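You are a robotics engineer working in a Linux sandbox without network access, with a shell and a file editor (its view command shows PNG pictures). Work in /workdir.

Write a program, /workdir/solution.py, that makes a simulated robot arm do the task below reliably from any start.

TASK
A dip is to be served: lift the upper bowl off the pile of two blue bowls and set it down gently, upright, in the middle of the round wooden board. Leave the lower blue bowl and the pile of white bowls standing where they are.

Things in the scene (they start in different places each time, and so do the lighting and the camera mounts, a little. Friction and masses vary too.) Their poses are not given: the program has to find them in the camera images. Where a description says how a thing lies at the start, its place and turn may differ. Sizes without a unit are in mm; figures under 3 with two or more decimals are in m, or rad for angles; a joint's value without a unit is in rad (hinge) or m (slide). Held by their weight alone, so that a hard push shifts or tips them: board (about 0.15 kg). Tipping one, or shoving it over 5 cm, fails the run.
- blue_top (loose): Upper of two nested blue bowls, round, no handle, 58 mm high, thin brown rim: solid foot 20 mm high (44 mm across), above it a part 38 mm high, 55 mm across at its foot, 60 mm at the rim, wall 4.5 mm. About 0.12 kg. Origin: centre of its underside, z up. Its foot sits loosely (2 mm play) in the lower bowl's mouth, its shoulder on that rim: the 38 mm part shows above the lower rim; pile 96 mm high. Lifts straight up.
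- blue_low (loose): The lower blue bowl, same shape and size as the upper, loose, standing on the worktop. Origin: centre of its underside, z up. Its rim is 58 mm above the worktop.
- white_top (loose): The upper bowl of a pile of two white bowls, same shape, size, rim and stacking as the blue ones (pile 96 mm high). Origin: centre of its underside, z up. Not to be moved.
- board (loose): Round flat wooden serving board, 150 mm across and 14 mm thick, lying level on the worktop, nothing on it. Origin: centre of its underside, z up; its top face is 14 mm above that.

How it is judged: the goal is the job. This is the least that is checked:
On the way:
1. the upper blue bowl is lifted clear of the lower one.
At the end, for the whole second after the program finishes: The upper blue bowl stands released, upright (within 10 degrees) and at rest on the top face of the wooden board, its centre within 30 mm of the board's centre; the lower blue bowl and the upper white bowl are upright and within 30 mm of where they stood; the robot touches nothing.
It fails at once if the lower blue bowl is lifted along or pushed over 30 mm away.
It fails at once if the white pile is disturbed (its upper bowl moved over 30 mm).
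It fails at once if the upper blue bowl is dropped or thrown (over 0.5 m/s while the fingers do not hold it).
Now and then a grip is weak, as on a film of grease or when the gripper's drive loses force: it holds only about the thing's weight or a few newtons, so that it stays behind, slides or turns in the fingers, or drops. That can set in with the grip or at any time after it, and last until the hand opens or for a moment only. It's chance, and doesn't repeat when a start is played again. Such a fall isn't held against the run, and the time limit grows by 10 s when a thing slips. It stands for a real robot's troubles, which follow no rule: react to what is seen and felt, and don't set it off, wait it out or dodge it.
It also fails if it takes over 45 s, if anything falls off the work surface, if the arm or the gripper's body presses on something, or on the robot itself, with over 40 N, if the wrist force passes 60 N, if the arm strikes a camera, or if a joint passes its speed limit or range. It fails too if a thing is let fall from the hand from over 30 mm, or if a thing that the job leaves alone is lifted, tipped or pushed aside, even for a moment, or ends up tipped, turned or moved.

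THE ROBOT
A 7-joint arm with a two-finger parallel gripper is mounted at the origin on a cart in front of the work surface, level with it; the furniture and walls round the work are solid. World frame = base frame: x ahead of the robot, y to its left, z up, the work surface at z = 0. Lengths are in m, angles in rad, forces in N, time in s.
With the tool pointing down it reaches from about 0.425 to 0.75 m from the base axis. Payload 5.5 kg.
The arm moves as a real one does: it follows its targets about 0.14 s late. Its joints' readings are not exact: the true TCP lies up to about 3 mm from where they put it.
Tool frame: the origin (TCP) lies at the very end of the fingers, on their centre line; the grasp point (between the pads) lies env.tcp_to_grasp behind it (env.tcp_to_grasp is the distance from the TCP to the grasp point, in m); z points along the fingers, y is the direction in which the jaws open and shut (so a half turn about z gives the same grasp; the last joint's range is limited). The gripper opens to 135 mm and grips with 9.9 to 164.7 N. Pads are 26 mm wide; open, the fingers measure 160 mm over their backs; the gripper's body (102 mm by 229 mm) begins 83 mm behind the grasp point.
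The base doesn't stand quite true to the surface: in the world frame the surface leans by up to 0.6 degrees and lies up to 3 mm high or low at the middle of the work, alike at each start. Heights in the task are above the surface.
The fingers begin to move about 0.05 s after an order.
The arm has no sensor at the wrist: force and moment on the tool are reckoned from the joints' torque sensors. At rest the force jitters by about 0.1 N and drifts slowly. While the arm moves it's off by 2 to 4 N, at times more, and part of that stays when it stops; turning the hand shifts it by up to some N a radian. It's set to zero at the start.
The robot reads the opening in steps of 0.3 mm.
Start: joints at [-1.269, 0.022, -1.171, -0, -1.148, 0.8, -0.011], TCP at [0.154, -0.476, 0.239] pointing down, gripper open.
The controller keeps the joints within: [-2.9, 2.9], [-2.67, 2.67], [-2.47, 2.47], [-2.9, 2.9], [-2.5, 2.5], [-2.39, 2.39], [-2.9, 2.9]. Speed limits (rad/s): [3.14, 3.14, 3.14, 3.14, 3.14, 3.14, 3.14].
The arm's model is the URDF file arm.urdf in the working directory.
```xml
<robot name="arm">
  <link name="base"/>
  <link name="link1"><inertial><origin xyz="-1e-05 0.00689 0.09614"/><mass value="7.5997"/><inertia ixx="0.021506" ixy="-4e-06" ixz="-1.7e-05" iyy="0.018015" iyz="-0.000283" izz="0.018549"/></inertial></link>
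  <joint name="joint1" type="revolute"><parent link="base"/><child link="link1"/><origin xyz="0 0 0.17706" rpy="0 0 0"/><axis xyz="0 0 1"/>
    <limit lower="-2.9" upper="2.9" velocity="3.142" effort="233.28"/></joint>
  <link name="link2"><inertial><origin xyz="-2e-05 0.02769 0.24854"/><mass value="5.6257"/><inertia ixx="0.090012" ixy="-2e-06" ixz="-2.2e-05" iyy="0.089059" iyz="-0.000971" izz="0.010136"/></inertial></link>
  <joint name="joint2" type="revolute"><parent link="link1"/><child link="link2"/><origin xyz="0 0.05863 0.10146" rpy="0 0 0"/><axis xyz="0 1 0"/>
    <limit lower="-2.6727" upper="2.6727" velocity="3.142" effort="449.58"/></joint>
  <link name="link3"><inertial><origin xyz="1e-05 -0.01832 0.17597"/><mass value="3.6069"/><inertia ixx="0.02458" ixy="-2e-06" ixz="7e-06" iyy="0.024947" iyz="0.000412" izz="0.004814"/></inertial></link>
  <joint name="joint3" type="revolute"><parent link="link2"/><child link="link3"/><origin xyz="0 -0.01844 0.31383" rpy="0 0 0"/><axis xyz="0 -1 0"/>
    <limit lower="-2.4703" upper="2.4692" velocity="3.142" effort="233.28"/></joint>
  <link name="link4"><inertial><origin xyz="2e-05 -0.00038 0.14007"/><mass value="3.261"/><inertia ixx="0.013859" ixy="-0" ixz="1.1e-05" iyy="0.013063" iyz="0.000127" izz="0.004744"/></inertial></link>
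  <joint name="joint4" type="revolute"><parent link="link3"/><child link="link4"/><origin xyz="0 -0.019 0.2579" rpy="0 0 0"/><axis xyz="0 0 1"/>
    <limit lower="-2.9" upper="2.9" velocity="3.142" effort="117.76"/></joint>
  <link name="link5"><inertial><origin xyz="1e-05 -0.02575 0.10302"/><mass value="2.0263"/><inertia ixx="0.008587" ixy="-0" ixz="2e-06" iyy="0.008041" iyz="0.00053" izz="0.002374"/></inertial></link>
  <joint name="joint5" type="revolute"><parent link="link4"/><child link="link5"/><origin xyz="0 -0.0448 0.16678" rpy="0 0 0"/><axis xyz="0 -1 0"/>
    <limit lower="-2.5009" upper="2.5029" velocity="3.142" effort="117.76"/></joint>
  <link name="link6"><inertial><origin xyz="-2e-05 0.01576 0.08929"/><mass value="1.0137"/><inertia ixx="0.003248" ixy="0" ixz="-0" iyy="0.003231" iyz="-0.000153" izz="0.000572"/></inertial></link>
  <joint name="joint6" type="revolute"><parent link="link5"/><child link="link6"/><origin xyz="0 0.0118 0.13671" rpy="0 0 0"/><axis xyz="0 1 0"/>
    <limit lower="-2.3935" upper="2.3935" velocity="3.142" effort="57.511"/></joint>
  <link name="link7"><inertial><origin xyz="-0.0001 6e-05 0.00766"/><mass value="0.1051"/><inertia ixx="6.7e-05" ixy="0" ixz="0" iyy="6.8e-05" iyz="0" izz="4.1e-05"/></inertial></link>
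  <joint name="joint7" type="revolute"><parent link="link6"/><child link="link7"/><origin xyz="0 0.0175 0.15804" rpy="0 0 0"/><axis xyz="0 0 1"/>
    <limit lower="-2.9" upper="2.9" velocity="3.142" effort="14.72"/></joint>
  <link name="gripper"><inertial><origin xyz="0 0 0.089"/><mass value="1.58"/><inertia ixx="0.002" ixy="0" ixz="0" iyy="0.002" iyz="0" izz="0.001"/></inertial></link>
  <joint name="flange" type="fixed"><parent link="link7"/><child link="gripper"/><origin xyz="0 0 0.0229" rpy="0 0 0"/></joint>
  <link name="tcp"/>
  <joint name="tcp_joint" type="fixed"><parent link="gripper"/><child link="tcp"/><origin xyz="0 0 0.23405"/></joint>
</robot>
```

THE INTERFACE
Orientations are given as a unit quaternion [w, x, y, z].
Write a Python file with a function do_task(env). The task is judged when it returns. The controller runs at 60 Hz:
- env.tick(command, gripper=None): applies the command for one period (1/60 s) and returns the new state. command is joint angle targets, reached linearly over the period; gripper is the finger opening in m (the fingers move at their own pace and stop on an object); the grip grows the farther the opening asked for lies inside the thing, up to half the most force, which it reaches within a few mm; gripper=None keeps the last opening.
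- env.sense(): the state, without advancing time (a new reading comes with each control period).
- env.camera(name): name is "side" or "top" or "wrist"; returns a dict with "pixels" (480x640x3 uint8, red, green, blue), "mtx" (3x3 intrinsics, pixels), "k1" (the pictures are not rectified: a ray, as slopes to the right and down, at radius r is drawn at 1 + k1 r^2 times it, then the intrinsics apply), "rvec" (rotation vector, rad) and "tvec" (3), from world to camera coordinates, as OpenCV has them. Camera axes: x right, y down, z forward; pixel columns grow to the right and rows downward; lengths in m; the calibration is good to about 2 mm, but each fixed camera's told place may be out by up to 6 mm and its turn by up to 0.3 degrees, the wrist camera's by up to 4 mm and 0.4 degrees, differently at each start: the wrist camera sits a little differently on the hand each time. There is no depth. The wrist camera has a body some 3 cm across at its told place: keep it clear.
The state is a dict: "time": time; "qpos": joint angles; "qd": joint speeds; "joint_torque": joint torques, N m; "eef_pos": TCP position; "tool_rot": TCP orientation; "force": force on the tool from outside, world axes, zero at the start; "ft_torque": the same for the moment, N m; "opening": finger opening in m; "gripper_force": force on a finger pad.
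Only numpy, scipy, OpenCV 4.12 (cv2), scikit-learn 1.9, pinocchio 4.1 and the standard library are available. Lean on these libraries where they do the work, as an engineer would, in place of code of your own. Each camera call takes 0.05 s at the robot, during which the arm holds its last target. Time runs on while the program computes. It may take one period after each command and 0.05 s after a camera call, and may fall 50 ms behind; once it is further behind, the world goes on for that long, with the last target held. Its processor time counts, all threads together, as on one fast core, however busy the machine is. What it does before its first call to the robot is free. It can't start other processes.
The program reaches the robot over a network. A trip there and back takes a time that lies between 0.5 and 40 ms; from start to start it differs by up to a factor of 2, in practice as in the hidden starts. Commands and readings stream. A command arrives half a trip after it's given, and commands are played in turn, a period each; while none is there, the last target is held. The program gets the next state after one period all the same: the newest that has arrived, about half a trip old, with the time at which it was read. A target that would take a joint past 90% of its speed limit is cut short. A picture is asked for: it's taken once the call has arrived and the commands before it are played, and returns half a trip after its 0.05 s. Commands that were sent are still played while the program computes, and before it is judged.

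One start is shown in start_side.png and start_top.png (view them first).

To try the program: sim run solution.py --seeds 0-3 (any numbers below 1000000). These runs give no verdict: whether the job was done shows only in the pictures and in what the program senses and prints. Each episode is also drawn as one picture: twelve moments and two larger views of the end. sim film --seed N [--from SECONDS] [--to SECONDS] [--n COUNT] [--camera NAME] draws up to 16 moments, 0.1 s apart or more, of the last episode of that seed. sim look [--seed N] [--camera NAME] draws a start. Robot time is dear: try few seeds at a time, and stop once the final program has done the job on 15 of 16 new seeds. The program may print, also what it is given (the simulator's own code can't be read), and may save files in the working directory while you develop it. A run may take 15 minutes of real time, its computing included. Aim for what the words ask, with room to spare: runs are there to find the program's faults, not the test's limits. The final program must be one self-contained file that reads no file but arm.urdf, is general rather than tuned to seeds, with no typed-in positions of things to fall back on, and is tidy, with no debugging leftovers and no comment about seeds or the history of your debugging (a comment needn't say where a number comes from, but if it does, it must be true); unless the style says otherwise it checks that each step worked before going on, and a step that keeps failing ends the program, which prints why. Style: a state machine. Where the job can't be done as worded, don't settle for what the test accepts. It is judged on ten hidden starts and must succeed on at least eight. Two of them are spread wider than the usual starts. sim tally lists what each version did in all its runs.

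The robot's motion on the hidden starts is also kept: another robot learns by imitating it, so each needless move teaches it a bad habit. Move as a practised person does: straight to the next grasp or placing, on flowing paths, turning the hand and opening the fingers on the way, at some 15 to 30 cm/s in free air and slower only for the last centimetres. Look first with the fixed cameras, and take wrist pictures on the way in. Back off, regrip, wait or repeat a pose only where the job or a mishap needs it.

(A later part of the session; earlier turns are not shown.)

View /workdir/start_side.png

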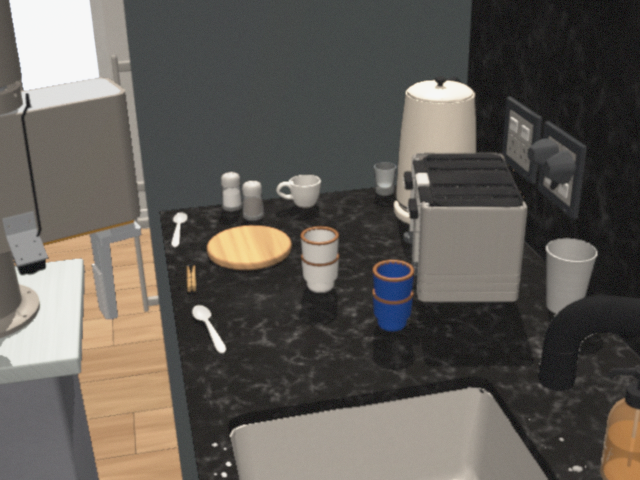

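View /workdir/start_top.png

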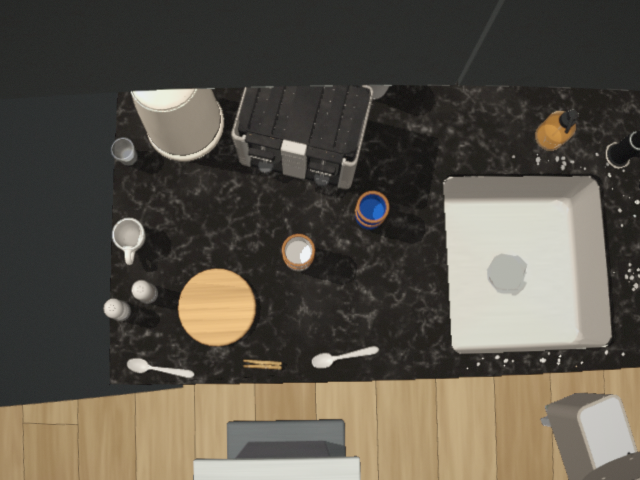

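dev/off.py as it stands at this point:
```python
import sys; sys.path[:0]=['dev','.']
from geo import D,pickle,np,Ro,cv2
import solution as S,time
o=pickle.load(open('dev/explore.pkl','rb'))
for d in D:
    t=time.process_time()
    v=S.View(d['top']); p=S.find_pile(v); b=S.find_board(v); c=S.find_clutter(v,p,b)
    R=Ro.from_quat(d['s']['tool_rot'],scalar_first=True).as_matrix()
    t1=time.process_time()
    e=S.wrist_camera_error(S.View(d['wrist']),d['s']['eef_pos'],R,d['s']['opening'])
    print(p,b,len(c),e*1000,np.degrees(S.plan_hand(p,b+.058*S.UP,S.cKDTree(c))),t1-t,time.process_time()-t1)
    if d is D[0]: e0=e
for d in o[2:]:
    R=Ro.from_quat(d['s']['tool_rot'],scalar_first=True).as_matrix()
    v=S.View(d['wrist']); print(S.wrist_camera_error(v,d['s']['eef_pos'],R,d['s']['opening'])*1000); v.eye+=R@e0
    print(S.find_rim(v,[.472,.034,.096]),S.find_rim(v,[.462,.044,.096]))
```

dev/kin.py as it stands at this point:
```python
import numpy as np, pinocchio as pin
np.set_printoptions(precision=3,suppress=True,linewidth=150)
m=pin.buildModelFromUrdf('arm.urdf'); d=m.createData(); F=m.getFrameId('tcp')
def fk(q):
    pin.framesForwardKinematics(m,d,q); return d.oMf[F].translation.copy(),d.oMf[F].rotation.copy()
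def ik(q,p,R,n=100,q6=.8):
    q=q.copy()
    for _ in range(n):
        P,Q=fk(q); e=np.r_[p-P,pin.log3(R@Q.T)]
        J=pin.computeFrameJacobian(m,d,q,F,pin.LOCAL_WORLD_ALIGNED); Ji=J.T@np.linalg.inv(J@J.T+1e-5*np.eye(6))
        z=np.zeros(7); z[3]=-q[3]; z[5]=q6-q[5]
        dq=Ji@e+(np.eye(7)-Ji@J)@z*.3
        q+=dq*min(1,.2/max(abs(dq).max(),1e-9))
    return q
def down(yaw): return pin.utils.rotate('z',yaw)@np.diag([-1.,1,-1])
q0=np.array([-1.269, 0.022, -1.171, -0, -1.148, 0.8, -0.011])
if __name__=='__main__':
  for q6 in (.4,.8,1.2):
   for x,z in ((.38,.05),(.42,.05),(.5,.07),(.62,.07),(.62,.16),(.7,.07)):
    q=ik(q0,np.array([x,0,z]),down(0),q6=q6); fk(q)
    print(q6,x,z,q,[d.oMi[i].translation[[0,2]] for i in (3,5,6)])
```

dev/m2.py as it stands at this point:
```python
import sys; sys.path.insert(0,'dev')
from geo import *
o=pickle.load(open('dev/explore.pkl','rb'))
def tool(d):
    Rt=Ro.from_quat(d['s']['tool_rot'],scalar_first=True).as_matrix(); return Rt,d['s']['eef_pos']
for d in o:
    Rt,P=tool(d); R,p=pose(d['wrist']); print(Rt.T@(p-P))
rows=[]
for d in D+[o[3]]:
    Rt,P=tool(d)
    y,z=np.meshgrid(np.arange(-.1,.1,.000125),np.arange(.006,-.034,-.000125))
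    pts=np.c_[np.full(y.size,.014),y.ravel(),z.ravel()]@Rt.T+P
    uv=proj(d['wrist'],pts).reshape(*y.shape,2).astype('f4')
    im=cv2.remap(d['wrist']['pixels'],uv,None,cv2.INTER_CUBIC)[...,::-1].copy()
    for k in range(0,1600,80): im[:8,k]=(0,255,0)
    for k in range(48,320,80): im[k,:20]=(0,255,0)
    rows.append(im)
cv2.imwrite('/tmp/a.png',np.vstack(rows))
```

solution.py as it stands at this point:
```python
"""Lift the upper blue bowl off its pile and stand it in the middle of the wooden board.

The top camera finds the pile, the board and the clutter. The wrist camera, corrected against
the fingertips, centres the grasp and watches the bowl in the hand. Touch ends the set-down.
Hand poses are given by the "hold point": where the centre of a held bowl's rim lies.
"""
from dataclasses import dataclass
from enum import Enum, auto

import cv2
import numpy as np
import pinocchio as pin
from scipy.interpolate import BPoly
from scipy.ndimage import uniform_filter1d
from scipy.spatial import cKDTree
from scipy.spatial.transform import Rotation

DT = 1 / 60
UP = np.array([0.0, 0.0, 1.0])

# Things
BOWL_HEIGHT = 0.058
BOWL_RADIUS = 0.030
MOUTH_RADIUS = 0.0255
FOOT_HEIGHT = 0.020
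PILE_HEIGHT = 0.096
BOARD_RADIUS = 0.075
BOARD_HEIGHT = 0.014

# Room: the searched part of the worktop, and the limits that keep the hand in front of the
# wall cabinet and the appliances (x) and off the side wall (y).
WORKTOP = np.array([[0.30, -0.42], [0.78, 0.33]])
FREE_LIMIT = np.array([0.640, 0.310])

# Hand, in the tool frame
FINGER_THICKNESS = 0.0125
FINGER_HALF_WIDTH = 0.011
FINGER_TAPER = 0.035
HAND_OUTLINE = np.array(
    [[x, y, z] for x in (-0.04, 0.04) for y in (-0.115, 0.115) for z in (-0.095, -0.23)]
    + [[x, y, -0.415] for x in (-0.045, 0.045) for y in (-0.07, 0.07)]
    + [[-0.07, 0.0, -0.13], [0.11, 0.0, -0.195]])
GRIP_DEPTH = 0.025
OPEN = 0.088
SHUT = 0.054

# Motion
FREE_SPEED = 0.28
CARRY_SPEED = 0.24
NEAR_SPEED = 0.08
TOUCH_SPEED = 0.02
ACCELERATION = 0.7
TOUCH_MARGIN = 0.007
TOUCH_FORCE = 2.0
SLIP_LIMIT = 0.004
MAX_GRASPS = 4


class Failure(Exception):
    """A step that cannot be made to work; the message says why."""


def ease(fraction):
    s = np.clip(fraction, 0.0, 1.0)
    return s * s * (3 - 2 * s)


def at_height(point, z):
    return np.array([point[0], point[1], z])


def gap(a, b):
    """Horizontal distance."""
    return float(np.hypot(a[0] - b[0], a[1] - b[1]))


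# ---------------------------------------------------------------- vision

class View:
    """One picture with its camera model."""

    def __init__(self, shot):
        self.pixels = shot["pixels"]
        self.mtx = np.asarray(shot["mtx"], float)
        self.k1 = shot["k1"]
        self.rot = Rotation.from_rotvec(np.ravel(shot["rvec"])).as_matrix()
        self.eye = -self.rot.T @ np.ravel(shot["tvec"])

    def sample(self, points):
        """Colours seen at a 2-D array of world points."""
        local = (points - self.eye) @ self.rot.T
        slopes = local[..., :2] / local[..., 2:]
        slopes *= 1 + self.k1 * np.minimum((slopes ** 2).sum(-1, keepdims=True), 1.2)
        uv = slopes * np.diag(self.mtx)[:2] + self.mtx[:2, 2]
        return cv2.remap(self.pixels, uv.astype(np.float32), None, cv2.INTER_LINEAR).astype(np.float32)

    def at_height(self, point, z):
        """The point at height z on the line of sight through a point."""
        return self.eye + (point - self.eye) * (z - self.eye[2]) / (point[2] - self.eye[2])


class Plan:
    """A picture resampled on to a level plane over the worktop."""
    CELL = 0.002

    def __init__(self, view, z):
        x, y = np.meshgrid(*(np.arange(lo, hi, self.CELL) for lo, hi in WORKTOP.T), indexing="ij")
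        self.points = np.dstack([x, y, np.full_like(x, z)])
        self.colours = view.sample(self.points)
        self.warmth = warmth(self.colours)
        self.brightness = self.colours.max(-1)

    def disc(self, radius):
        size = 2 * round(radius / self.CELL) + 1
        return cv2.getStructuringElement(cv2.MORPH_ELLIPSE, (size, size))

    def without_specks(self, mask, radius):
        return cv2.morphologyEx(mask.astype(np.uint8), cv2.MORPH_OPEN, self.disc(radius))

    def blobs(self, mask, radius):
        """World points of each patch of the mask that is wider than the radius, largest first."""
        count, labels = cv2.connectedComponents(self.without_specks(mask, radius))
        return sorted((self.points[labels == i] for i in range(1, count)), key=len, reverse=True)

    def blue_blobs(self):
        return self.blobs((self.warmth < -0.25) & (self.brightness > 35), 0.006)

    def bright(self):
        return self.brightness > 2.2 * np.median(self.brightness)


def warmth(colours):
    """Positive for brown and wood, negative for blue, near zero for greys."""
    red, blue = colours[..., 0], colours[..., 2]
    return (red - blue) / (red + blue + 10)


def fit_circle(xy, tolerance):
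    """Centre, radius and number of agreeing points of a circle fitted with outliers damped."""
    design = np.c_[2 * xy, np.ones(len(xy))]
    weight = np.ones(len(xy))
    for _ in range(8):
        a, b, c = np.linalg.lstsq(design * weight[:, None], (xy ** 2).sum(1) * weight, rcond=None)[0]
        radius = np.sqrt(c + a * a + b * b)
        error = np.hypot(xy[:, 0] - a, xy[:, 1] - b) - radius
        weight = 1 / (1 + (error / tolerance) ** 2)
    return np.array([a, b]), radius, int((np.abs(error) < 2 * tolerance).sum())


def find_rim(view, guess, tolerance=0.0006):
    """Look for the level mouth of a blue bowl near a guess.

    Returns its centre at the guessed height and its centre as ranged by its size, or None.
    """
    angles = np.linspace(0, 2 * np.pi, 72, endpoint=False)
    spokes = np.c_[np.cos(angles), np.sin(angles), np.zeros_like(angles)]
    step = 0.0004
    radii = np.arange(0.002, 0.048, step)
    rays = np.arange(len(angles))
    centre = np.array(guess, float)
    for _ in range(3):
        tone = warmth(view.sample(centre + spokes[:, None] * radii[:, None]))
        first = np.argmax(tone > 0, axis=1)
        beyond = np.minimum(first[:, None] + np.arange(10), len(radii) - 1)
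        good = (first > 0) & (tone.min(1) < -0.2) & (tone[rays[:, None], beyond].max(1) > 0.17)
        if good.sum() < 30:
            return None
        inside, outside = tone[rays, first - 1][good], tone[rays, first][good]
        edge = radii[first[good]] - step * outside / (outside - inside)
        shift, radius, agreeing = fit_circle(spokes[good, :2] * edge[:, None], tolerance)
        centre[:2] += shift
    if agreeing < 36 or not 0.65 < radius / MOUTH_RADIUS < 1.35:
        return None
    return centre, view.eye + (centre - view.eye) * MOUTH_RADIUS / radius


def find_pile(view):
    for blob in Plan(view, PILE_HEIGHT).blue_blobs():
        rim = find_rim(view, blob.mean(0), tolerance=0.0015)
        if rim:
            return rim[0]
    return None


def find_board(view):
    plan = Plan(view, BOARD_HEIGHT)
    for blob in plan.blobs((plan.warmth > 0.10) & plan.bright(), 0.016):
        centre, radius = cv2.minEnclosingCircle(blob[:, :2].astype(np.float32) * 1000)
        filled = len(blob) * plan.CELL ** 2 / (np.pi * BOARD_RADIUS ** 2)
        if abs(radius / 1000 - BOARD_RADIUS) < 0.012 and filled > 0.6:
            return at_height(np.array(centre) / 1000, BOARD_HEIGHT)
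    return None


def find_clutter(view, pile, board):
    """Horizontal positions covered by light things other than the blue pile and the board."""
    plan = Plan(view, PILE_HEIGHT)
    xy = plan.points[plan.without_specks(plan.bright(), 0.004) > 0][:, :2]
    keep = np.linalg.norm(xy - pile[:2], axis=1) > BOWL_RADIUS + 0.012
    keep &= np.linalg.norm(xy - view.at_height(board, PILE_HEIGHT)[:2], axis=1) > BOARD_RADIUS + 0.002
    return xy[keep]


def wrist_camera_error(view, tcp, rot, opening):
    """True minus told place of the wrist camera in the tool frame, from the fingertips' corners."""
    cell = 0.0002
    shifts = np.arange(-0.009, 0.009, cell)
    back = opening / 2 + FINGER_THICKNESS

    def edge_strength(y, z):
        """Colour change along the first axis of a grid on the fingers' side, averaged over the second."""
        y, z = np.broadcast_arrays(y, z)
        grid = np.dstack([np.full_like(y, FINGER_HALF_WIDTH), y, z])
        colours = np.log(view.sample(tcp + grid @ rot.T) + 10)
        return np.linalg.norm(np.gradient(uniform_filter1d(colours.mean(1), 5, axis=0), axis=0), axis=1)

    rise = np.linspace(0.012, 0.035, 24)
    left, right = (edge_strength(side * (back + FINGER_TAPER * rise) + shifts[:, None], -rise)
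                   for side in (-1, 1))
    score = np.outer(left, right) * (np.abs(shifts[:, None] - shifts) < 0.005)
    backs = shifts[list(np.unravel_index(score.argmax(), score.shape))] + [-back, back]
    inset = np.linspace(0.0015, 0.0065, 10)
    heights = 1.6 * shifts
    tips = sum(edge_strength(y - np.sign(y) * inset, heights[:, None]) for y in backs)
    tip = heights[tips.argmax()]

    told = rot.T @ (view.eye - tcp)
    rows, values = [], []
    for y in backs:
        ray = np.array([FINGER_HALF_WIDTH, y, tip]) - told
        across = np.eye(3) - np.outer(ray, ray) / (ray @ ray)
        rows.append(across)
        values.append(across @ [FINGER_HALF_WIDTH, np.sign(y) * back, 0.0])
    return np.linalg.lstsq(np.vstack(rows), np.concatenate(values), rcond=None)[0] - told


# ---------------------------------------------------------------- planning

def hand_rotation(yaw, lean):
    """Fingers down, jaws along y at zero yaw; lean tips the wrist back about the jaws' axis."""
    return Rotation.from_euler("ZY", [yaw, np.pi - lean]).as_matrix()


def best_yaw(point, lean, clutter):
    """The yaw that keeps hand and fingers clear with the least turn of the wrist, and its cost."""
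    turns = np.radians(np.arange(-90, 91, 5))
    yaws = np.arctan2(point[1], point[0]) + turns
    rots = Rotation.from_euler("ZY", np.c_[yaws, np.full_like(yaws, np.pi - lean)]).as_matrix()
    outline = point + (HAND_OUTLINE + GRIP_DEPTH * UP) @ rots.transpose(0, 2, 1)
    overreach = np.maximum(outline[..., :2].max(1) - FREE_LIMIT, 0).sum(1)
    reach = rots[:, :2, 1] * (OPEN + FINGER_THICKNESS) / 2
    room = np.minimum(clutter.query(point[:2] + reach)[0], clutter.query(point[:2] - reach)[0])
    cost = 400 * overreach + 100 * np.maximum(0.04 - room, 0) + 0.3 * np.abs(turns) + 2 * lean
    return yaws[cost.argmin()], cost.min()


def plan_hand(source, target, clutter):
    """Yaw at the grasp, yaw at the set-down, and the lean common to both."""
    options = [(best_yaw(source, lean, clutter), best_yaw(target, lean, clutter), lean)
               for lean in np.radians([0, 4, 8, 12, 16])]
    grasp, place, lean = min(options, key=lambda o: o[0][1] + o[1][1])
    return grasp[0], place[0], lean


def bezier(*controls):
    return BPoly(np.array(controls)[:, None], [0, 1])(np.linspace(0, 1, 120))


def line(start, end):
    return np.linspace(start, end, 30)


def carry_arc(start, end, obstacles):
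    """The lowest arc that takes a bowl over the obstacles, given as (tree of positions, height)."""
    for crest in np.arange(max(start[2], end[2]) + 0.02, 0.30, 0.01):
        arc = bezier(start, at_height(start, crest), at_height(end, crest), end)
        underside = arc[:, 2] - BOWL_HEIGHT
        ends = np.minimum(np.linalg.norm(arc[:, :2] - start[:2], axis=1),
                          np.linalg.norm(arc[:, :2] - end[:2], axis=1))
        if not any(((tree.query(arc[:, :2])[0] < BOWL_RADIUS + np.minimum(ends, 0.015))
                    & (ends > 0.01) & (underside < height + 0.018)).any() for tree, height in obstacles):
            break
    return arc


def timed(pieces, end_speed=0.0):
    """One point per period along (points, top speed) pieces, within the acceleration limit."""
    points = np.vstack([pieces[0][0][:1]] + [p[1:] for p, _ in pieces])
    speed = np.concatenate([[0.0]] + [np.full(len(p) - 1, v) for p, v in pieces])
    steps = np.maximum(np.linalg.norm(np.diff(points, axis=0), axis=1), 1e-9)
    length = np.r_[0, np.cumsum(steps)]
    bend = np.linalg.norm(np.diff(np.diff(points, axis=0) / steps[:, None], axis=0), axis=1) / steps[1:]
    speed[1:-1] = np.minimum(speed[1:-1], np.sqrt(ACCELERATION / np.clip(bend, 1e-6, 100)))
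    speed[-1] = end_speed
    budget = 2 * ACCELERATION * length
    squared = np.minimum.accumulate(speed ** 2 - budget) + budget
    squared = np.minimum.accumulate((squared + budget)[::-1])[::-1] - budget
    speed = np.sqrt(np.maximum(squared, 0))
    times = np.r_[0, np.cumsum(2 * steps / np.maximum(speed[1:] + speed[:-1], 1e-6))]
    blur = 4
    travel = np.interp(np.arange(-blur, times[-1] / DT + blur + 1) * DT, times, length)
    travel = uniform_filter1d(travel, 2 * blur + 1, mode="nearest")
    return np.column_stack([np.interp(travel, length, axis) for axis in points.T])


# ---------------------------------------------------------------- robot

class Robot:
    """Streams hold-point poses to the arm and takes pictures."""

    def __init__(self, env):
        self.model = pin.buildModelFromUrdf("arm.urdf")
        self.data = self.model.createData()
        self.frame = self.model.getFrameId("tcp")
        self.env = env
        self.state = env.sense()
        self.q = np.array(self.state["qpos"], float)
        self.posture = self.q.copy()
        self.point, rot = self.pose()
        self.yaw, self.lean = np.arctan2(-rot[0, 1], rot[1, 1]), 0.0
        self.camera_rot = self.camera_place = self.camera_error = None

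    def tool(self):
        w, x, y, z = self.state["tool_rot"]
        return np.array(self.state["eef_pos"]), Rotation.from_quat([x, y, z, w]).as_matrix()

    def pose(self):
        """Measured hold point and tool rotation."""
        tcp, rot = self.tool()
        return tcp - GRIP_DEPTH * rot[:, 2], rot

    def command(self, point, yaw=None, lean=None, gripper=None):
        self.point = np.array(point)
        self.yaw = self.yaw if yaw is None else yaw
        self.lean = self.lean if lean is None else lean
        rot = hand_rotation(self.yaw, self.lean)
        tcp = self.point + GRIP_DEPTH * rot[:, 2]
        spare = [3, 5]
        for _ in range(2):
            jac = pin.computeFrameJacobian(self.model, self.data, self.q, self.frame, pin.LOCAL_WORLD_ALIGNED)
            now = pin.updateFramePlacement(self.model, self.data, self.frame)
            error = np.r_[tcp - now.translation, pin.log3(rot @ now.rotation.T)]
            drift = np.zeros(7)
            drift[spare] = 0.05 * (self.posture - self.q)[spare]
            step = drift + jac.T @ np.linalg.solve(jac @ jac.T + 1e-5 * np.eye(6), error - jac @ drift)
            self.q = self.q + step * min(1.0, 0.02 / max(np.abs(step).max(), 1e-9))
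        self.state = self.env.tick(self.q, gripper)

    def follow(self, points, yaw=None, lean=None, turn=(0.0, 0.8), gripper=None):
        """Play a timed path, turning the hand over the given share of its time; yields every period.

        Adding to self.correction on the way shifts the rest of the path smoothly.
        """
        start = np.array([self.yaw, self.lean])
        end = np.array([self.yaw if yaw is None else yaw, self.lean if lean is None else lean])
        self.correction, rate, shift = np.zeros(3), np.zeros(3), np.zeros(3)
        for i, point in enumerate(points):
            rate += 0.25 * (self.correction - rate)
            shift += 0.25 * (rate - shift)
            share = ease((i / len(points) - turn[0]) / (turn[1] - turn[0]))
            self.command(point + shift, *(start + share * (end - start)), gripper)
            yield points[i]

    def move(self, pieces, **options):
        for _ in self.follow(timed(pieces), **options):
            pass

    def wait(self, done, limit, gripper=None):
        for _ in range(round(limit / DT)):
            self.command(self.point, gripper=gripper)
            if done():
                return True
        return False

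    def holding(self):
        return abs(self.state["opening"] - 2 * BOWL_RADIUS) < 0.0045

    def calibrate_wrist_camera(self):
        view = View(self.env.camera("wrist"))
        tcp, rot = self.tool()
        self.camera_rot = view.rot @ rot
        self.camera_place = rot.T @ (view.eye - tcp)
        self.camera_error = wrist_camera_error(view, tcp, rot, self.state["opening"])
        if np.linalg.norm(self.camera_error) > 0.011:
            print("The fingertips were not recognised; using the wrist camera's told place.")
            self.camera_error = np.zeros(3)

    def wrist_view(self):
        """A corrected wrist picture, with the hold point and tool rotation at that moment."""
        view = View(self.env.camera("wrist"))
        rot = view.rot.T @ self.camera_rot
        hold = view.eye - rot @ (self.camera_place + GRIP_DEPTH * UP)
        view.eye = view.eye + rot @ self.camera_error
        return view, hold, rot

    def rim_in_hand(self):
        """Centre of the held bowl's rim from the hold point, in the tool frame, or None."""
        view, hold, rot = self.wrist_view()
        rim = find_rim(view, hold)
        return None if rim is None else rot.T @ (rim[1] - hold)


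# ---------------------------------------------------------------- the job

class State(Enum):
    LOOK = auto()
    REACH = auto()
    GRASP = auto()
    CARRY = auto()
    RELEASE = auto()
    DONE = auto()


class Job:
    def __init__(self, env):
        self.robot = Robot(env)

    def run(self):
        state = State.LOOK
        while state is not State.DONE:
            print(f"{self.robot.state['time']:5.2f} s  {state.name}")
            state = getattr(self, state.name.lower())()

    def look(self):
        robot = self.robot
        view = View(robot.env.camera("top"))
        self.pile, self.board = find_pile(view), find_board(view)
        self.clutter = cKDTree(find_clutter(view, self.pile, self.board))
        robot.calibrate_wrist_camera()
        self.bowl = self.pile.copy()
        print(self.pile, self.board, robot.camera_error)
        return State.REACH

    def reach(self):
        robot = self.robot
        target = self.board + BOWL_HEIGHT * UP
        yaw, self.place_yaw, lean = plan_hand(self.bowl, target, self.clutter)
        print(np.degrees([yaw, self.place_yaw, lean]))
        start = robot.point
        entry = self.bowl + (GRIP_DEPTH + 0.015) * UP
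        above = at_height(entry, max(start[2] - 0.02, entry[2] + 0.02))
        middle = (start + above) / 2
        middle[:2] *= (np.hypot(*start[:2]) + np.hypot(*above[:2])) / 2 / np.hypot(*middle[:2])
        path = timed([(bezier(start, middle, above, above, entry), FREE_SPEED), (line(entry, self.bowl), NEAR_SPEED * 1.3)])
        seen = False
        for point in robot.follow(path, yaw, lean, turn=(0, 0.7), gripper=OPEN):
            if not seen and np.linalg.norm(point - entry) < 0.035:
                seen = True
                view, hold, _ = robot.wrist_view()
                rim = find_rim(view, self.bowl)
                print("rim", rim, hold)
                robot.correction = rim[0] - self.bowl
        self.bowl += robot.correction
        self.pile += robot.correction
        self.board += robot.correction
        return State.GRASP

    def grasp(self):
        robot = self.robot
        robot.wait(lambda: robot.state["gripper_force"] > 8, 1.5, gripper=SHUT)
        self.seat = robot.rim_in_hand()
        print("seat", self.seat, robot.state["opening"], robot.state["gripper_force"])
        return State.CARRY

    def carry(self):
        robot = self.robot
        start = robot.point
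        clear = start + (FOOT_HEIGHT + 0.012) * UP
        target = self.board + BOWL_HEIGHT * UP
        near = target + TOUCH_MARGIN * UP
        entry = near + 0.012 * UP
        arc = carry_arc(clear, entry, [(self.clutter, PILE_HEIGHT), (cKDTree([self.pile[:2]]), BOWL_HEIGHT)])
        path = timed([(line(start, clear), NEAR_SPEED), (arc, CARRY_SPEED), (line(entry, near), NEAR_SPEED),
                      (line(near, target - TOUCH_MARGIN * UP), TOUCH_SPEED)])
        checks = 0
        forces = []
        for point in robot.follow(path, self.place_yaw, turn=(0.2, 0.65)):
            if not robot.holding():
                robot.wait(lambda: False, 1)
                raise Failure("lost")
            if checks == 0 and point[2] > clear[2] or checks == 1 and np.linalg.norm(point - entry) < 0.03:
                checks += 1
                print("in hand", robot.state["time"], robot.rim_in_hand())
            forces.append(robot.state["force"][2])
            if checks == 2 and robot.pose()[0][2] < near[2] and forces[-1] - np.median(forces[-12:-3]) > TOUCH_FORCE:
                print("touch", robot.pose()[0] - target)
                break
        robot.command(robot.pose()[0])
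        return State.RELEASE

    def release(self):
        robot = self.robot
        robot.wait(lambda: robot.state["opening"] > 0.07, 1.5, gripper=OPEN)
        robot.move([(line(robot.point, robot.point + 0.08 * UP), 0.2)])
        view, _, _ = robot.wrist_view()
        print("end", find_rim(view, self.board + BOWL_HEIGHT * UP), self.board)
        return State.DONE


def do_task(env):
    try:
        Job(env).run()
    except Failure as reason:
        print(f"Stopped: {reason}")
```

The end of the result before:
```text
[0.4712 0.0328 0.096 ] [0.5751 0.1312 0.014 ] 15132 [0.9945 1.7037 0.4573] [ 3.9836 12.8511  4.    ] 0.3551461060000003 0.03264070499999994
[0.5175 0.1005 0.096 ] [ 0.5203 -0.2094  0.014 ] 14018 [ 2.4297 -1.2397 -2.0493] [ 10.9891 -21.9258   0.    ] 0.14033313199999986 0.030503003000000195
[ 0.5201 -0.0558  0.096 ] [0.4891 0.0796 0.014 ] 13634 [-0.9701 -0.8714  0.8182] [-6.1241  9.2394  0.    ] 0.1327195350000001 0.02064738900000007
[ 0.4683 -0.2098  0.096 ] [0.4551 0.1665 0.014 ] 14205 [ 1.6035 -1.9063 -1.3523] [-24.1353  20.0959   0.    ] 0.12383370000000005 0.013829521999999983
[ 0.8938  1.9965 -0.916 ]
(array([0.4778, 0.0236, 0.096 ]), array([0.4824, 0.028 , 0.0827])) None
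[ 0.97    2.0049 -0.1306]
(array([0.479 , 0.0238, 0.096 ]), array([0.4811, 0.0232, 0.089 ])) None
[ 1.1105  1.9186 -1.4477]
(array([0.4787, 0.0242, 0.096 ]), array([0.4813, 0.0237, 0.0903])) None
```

```bash
cd /workdir; python - <<'E'
s=open('solution.py').read()
s=s.replace('''    centre = np.array(guess, float)
    for _ in range(3):
''','''    offsets = np.arange(-0.056, 0.057, 0.002)
    patch = guess + np.dstack([*np.meshgrid(offsets, offsets), np.zeros((len(offsets),) * 2)])
    blue = np.pad(warmth(view.sample(patch)) < -0.2, 1).astype(np.uint8)
    depth = cv2.distanceTransform(blue, cv2.DIST_L2, 3)[1:-1, 1:-1]
    centre = patch.reshape(-1, 3)[depth.argmax()]
    for _ in range(2):
''')
open('solution.py','w').write(s)
E
cat > dev/wrap.py <<'E'
import pickle,time,numpy as np
np.set_printoptions(precision=4,suppress=True,linewidth=150)
NS={'__name__':'__main__'}
exec(compile(open('solution.py').read(),'solution.py','exec'),NS)
class W:
    def __init__(s,e): s.e=e; s.log=[]; s.pics=[]; s.tcp_to_grasp=e.tcp_to_grasp; s.t=0
    def sense(s): return s.e.sense()
    def tick(s,q,gripper=None):
        st=s.e.tick(q,gripper); s.log.append((np.array(q),gripper,st)); s.t=st['time']; return st
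    def camera(s,n):
        c=s.e.camera(n); s.pics.append((n,s.t,c)); return c
def do_task(env):
    w=W(env)
    try: NS['do_task'](w)
    finally:
        f=f'dev/log_{time.time_ns()%10**13}.pkl'; print(f)
        pickle.dump((w.log,w.pics),open(f,'wb'))
E
python dev/off.py | tail -6; sim run dev/wrap.py --seeds 0-1
```

```text
[ 0.8938  1.9965 -0.916 ]
(array([0.4778, 0.0236, 0.096 ]), array([0.4824, 0.028 , 0.0827])) (array([0.4778, 0.0236, 0.096 ]), array([0.4824, 0.028 , 0.0827]))
[ 0.97    2.0049 -0.1306]
(array([0.479 , 0.0238, 0.096 ]), array([0.4811, 0.0233, 0.089 ])) (array([0.479 , 0.0238, 0.096 ]), array([0.4811, 0.0233, 0.089 ]))
[ 1.1105  1.9186 -1.4477]
(array([0.4787, 0.0242, 0.096 ]), array([0.4813, 0.0237, 0.0903])) (array([0.4787, 0.0242, 0.096 ]), array([0.4813, 0.0237, 0.0903]))
seed 0: ran (8.79 s)
  peaks (forces smoothed over 0.04 s; joint_speed as a share of its limit): {'wrist_N': 3.06, 'joint_speed': 0.18}
  printed:
     0.00 s  LOOK
    [ 0.4683 -0.2098  0.096 ] [0.4551 0.1665 0.014 ] [ 0.0016 -0.0019 -0.0014]
     0.00 s  REACH
    [-24.1353  20.0959   0.    ]
    rim (array([ 0.4679, -0.2139,  0.096 ]), array([ 0.469 , -0.2144,  0.0926])) [ 0.4626 -0.2148  0.2014]
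     2.92 s  GRASP
    seat [-0.0002 -0.0001  0.0019] 0.058729 62.560546993045136
     3.18 s  CARRY
    in hand 3.8 [ 0.0008 -0.      0.0007]
    in hand 5.5 [0.0008 0.     0.0007]
    touch [0.0025 0.0008 0.0007]
     6.40 s  RELEASE
    end (array([0.4559, 0.1622, 0.072 ]), array([0.4566, 0.1624, 0.0701])) [0.4547 0.1624 0.014 ]
    dev/log_8067520330671.pkl
seed 1: ran (8.76 s)
  peaks (forces smoothed over 0.04 s; joint_speed as a share of its limit): {'wrist_N': 17.57, 'joint_speed': 0.2}
  printed:
     0.00 s  LOOK
    [0.4712 0.0328 0.096 ] [0.5751 0.1312 0.014 ] [0.001  0.0017 0.0005]
     0.00 s  REACH
    [ 3.9834 12.8511  4.    ]
    rim (array([0.4787, 0.0241, 0.096 ]), array([0.4815, 0.024 , 0.0897])) [0.4667 0.0264 0.199 ]
     3.58 s  GRASP
    seat [-0.0032 -0.0004  0.0021] 0.060414999999999996 38.394405151282264
     3.83 s  CARRY
    in hand 4.4583 [-0.0031 -0.0004  0.0019]
    in hand 5.2083 [-0.0032 -0.0004  0.0021]
    touch [ 0.0004 -0.0006 -0.0034]
     6.36 s  RELEASE
    end (array([0.585 , 0.1218, 0.072 ]), array([0.5886, 0.1223, 0.064 ])) [0.5827 0.1224 0.014 ]
    dev/log_8065149672958.pkl
seed 0 drawn, picture: /workdir/pics/film_7_0.png
seed 1 drawn, picture: /workdir/pics/film_7_1.png
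2 run
```

```bash
cd /workdir; cat > dev/plot.py <<'E'
import sys,pickle,numpy as np,cv2
sys.path.insert(0,'dev'); from kin import fk
def plot(f):
    log,pics=pickle.load(open(f,'rb'))
    t=np.array([l[2]['time'] for l in log]); P=np.array([l[2]['eef_pos'] for l in log]); C=np.array([fk(l[0])[0] for l in log])
    dt=np.maximum(t[3:]-t[:-3],1e-3)
    sp=np.r_[0,np.linalg.norm(P[3:]-P[:-3],axis=1)/dt,0,0]
    ser={'speed':[sp],'z':[P[:,2],C[:,2]],'F':np.array([l[2]['force'] for l in log]).T,'open':[[l[2]['opening'] for l in log]],'gf':[[l[2]['gripper_force'] for l in log]]}
    rows=[]
    for k,v in ser.items():
        v=np.array(v); im=np.full((180,900,3),255,'u1'); lo,hi=v.min(),v.max()+1e-9
        for s in range(int(t[-1])+1): cv2.line(im,(int(s/t[-1]*899),0),(int(s/t[-1]*899),180),(220,220,220))
        for y,c in zip(v,[(0,0,255),(0,160,0),(255,0,0)]): cv2.polylines(im,[np.c_[t/t[-1]*899,175-(y-lo)/(hi-lo)*170].astype('i4')],False,c)
        cv2.putText(im,f'{k} {lo:.3f}..{hi:.3f}',(5,15),0,.5,(0,0,0)); rows.append(im)
    w=[cv2.resize(p[2]['pixels'][120:400,160:480,::-1],(180,158)) for p in pics if p[0]=='wrist'][1:11]
    w+= [np.zeros((158,180,3),'u1')]*(10-len(w))
    return np.vstack(rows+[np.hstack(w[:5]),np.hstack(w[5:])])
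if __name__=='__main__': cv2.imwrite('/tmp/a.png',np.hstack([plot(f) for f in sys.argv[1:]]))
E
python dev/plot.py dev/log_8067520330671.pkl dev/log_8065149672958.pkl
python - <<'E'
import pickle,numpy as np,sys
sys.path.insert(0,'dev'); from kin import fk
np.set_printoptions(precision=4)
for f,a in(('dev/log_8067520330671.pkl',6.0),('dev/log_8065149672958.pkl',5.8)):
  for q,g,s in pickle.load(open(f,'rb'))[0]:
    if a<s['time']<a+.85: print(f"{s['time']:.3f} {fk(q)[0][2]:.4f} {s['eef_pos'][2]:.4f}",s['force'],s['opening'])
E
```

View /tmp/a.png

View /workdir/pics/film_7_1.png

```text
6.017 0.0525 0.0607 [-6.4105 -3.1885 -1.4358] 0.058448
6.033 0.0522 0.0595 [-6.2134 -3.125  -1.3751] 0.058448
6.050 0.0519 0.0584 [-6.625  -3.3432 -1.3766] 0.058448
6.067 0.0515 0.0574 [-6.3926 -3.2088 -1.4192] 0.058448
6.083 0.0512 0.0565 [-6.5787 -2.8543 -2.0455] 0.058448
6.100 0.0509 0.0557 [-6.6726 -2.7687 -1.9511] 0.058448
6.117 0.0505 0.0550 [-6.6253 -3.1333 -2.0049] 0.058448
6.133 0.0502 0.0544 [-6.8452 -3.6152 -1.8884] 0.058448
6.150 0.0499 0.0538 [-6.3381 -3.2229 -1.3008] 0.058448
6.167 0.0495 0.0532 [-6.3536 -3.2422 -1.224 ] 0.058448
6.183 0.0492 0.0527 [-6.3335 -3.4308 -1.2828] 0.058448
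6.200 0.0489 0.0523 [-6.0333 -3.6987 -1.1597] 0.058448
6.217 0.0485 0.0518 [-6.017  -4.189  -1.2062] 0.058448
6.233 0.0482 0.0513 [-6.3431 -4.3151 -1.2728] 0.058448
6.250 0.0479 0.0509 [-6.4909 -3.9587 -1.3669] 0.058448
6.267 0.0475 0.0505 [-6.5275 -4.1041 -1.733 ] 0.058448
6.283 0.0472 0.0501 [-6.5294 -3.838  -1.5856] 0.058448
6.300 0.0469 0.0497 [-6.598  -3.6075 -1.3021] 0.058448
6.317 0.0465 0.0493 [-6.6188 -3.5311 -1.13  ] 0.058448
6.333 0.0462 0.0489 [-5.2541 -3.0376 -1.313 ] 0.058448
6.350 0.0459 0.0485 [-5.7911 -3.2275 -0.9531] 0.058448
6.367 0.0455 0.0481 [-5.4424 -3.3139 -0.8363] 0.058448
6.383 0.0452 0.0477 [-5.3671 -3.5075  1.0024] 0.058448
6.400 0.0477 0.0474 [-5.4377 -3.618   1.0761] 0.058448
6.417 0.0477 0.0470 [-5.6143 -3.5884  1.128 ] 0.058448
6.433 0.0477 0.0467 [-5.5334 -3.4036  2.3546] 0.058448
6.450 0.0477 0.0464 [-5.7694 -3.5466  0.9315] 0.058448
6.467 0.0477 0.0464 [-6.2958 -3.5813 -2.0532] 0.058448
6.483 0.0477 0.0466 [-5.8853 -3.4144  1.4209] 0.059290999999999996
6.500 0.0477 0.0467 [-4.6167 -3.1782  1.9986] 0.060696
6.517 0.0477 0.0466 [-6.436  -3.6591  0.1549] 0.062944
6.533 0.0477 0.0466 [-5.4633 -3.5073  1.0231] 0.065192
6.550 0.0477 0.0466 [-5.8939 -3.5405  0.6972] 0.068002
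6.567 0.0477 0.0466 [-5.9926 -3.4938  0.4528] 0.071093
6.583 0.0477 0.0466 [-5.7761 -3.3634  0.8136] 0.073903
6.600 0.0478 0.0466 [-5.9014 -3.4892  0.6676] 0.077275
6.617 0.0479 0.0466 [-5.9303 -3.3033  0.7314] 0.08036599999999999
6.633 0.0481 0.0467 [-5.9698 -3.3342  0.7396] 0.08261399999999999
6.650 0.0483 0.0467 [-5.9268 -3.4026  0.5915] 0.0843
6.667 0.0486 0.0468 [-5.9202 -3.2728  0.5501] 0.085424
6.683 0.0490 0.0468 [-5.8787 -3.1884  0.5451] 0.085986
6.700 0.0495 0.0469 [-5.7935 -3.0977  0.4392] 0.086548
6.717 0.0502 0.0469 [-5.9122 -3.1085  0.3432] 0.08710999999999999
6.733 0.0511 0.0470 [-5.6521 -3.155   0.3779] 0.087391
6.750 0.0521 0.0470 [-5.734  -2.9705  0.4611] 0.087672
6.767 0.0533 0.0471 [-5.8253 -3.1523  0.1356] 0.087672
6.783 0.0547 0.0471 [-5.8848 -3.0798  0.3076] 0.087672
6.800 0.0563 0.0471 [-5.8854 -2.8207  0.0996] 0.087953
6.817 0.0581 0.0471 [-5.6627 -2.881  -0.2413] 0.087953
6.833 0.0602 0.0471 [-5.7167 -3.0363 -1.3815] 0.087953
5.808 0.0509 0.0582 [ 0.924   4.0472 -0.0079] 0.059290999999999996
5.825 0.0506 0.0572 [1.0546 4.2481 0.0973] 0.059290999999999996
5.842 0.0503 0.0564 [0.9494 4.4861 0.3627] 0.059290999999999996
5.858 0.0499 0.0557 [0.7869 4.1549 0.1999] 0.059290999999999996
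5.875 0.0496 0.0550 [0.6726 4.5688 0.3148] 0.059290999999999996
5.892 0.0493 0.0544 [0.6361 4.8703 0.3058] 0.059290999999999996
5.908 0.0489 0.0538 [0.6776 5.2148 0.5091] 0.059290999999999996
5.925 0.0486 0.0533 [0.3464 5.4238 0.5416] 0.059290999999999996
5.942 0.0483 0.0528 [0.4373 5.1696 0.7763] 0.059290999999999996
5.958 0.0479 0.0523 [0.1989 5.1757 0.6172] 0.059290999999999996
5.975 0.0476 0.0519 [-0.2494  5.0788  0.7613] 0.059290999999999996
5.992 0.0473 0.0514 [-0.4167  5.0319  0.8848] 0.059290999999999996
6.008 0.0469 0.0510 [-0.1311  4.9875  0.6352] 0.059290999999999996
6.025 0.0466 0.0506 [0.222  4.8107 0.6475] 0.059290999999999996
6.042 0.0463 0.0501 [0.4906 4.8609 0.8382] 0.059290999999999996
6.058 0.0459 0.0497 [0.7436 4.9615 0.784 ] 0.059290999999999996
6.075 0.0456 0.0493 [0.7305 5.0018 1.0525] 0.059290999999999996
6.092 0.0453 0.0489 [0.8132 5.1527 0.8477] 0.059290999999999996
6.108 0.0449 0.0485 [0.5114 5.1786 0.5368] 0.059290999999999996
6.125 0.0446 0.0482 [0.53   5.145  0.5896] 0.059290999999999996
6.142 0.0443 0.0478 [0.2481 5.1262 0.4101] 0.059290999999999996
6.158 0.0439 0.0474 [0.2078 5.161  0.3926] 0.059290999999999996
6.175 0.0436 0.0470 [0.0595 5.0244 0.5952] 0.059290999999999996
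6.192 0.0433 0.0467 [0.0392 5.0856 0.3489] 0.059290999999999996
6.208 0.0429 0.0463 [-0.1662  5.1796  0.6492] 0.059290999999999996
6.225 0.0426 0.0459 [-0.0832  5.3042  0.5869] 0.059290999999999996
6.242 0.0423 0.0456 [-0.0831  5.2339  0.7968] 0.059290999999999996
6.258 0.0419 0.0452 [-0.2782  5.5014  0.5819] 0.059290999999999996
6.275 0.0416 0.0448 [-0.3065  5.2543  0.3815] 0.059290999999999996
6.292 0.0413 0.0445 [-0.5258  5.5977  0.4104] 0.059290999999999996
6.308 0.0410 0.0441 [-0.4413  5.4002  0.3564] 0.059290999999999996
6.325 0.0408 0.0438 [-0.653   5.5845  1.5394] 0.059290999999999996
6.342 0.0406 0.0437 [-2.3674  4.7376 13.3973] 0.059290999999999996
6.358 0.0437 0.0436 [-4.6778  4.5524 18.5793] 0.059290999999999996
6.375 0.0437 0.0437 [-4.3644  4.515  19.9628] 0.059290999999999996
6.392 0.0437 0.0436 [-5.4215  4.3063 23.1891] 0.059290999999999996
6.408 0.0437 0.0436 [-5.116   4.3656 20.602 ] 0.059290999999999996
6.425 0.0437 0.0437 [-3.0898  5.0869 13.9642] 0.059290999999999996
6.442 0.0437 0.0436 [-0.1649  5.6609  2.0032] 0.060134
6.458 0.0437 0.0435 [-0.9898  5.6952  0.6189] 0.06182
6.475 0.0437 0.0434 [-0.5784  5.2836  0.7043] 0.063787
6.492 0.0437 0.0434 [-0.7967  5.1379  0.83  ] 0.066316
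6.508 0.0437 0.0434 [-0.5306  5.2843  1.036 ] 0.068845
6.525 0.0437 0.0434 [-0.6602  5.0077  1.0471] 0.071936
6.542 0.0437 0.0434 [-0.5808  5.4302  0.862 ] 0.075027
6.558 0.0437 0.0434 [-0.44    5.4917  0.8868] 0.07811799999999999
6.575 0.0439 0.0434 [-0.4514  5.5326  0.8552] 0.080928
6.592 0.0440 0.0434 [-0.3772  5.4174  0.8964] 0.083176
6.608 0.0443 0.0434 [-0.3869  5.3768  0.8487] 0.084581
6.625 0.0445 0.0433 [-0.341   5.4168  1.0024] 0.085424
6.642 0.0449 0.0434 [-0.3124  5.5143  0.9816] 0.086267
```

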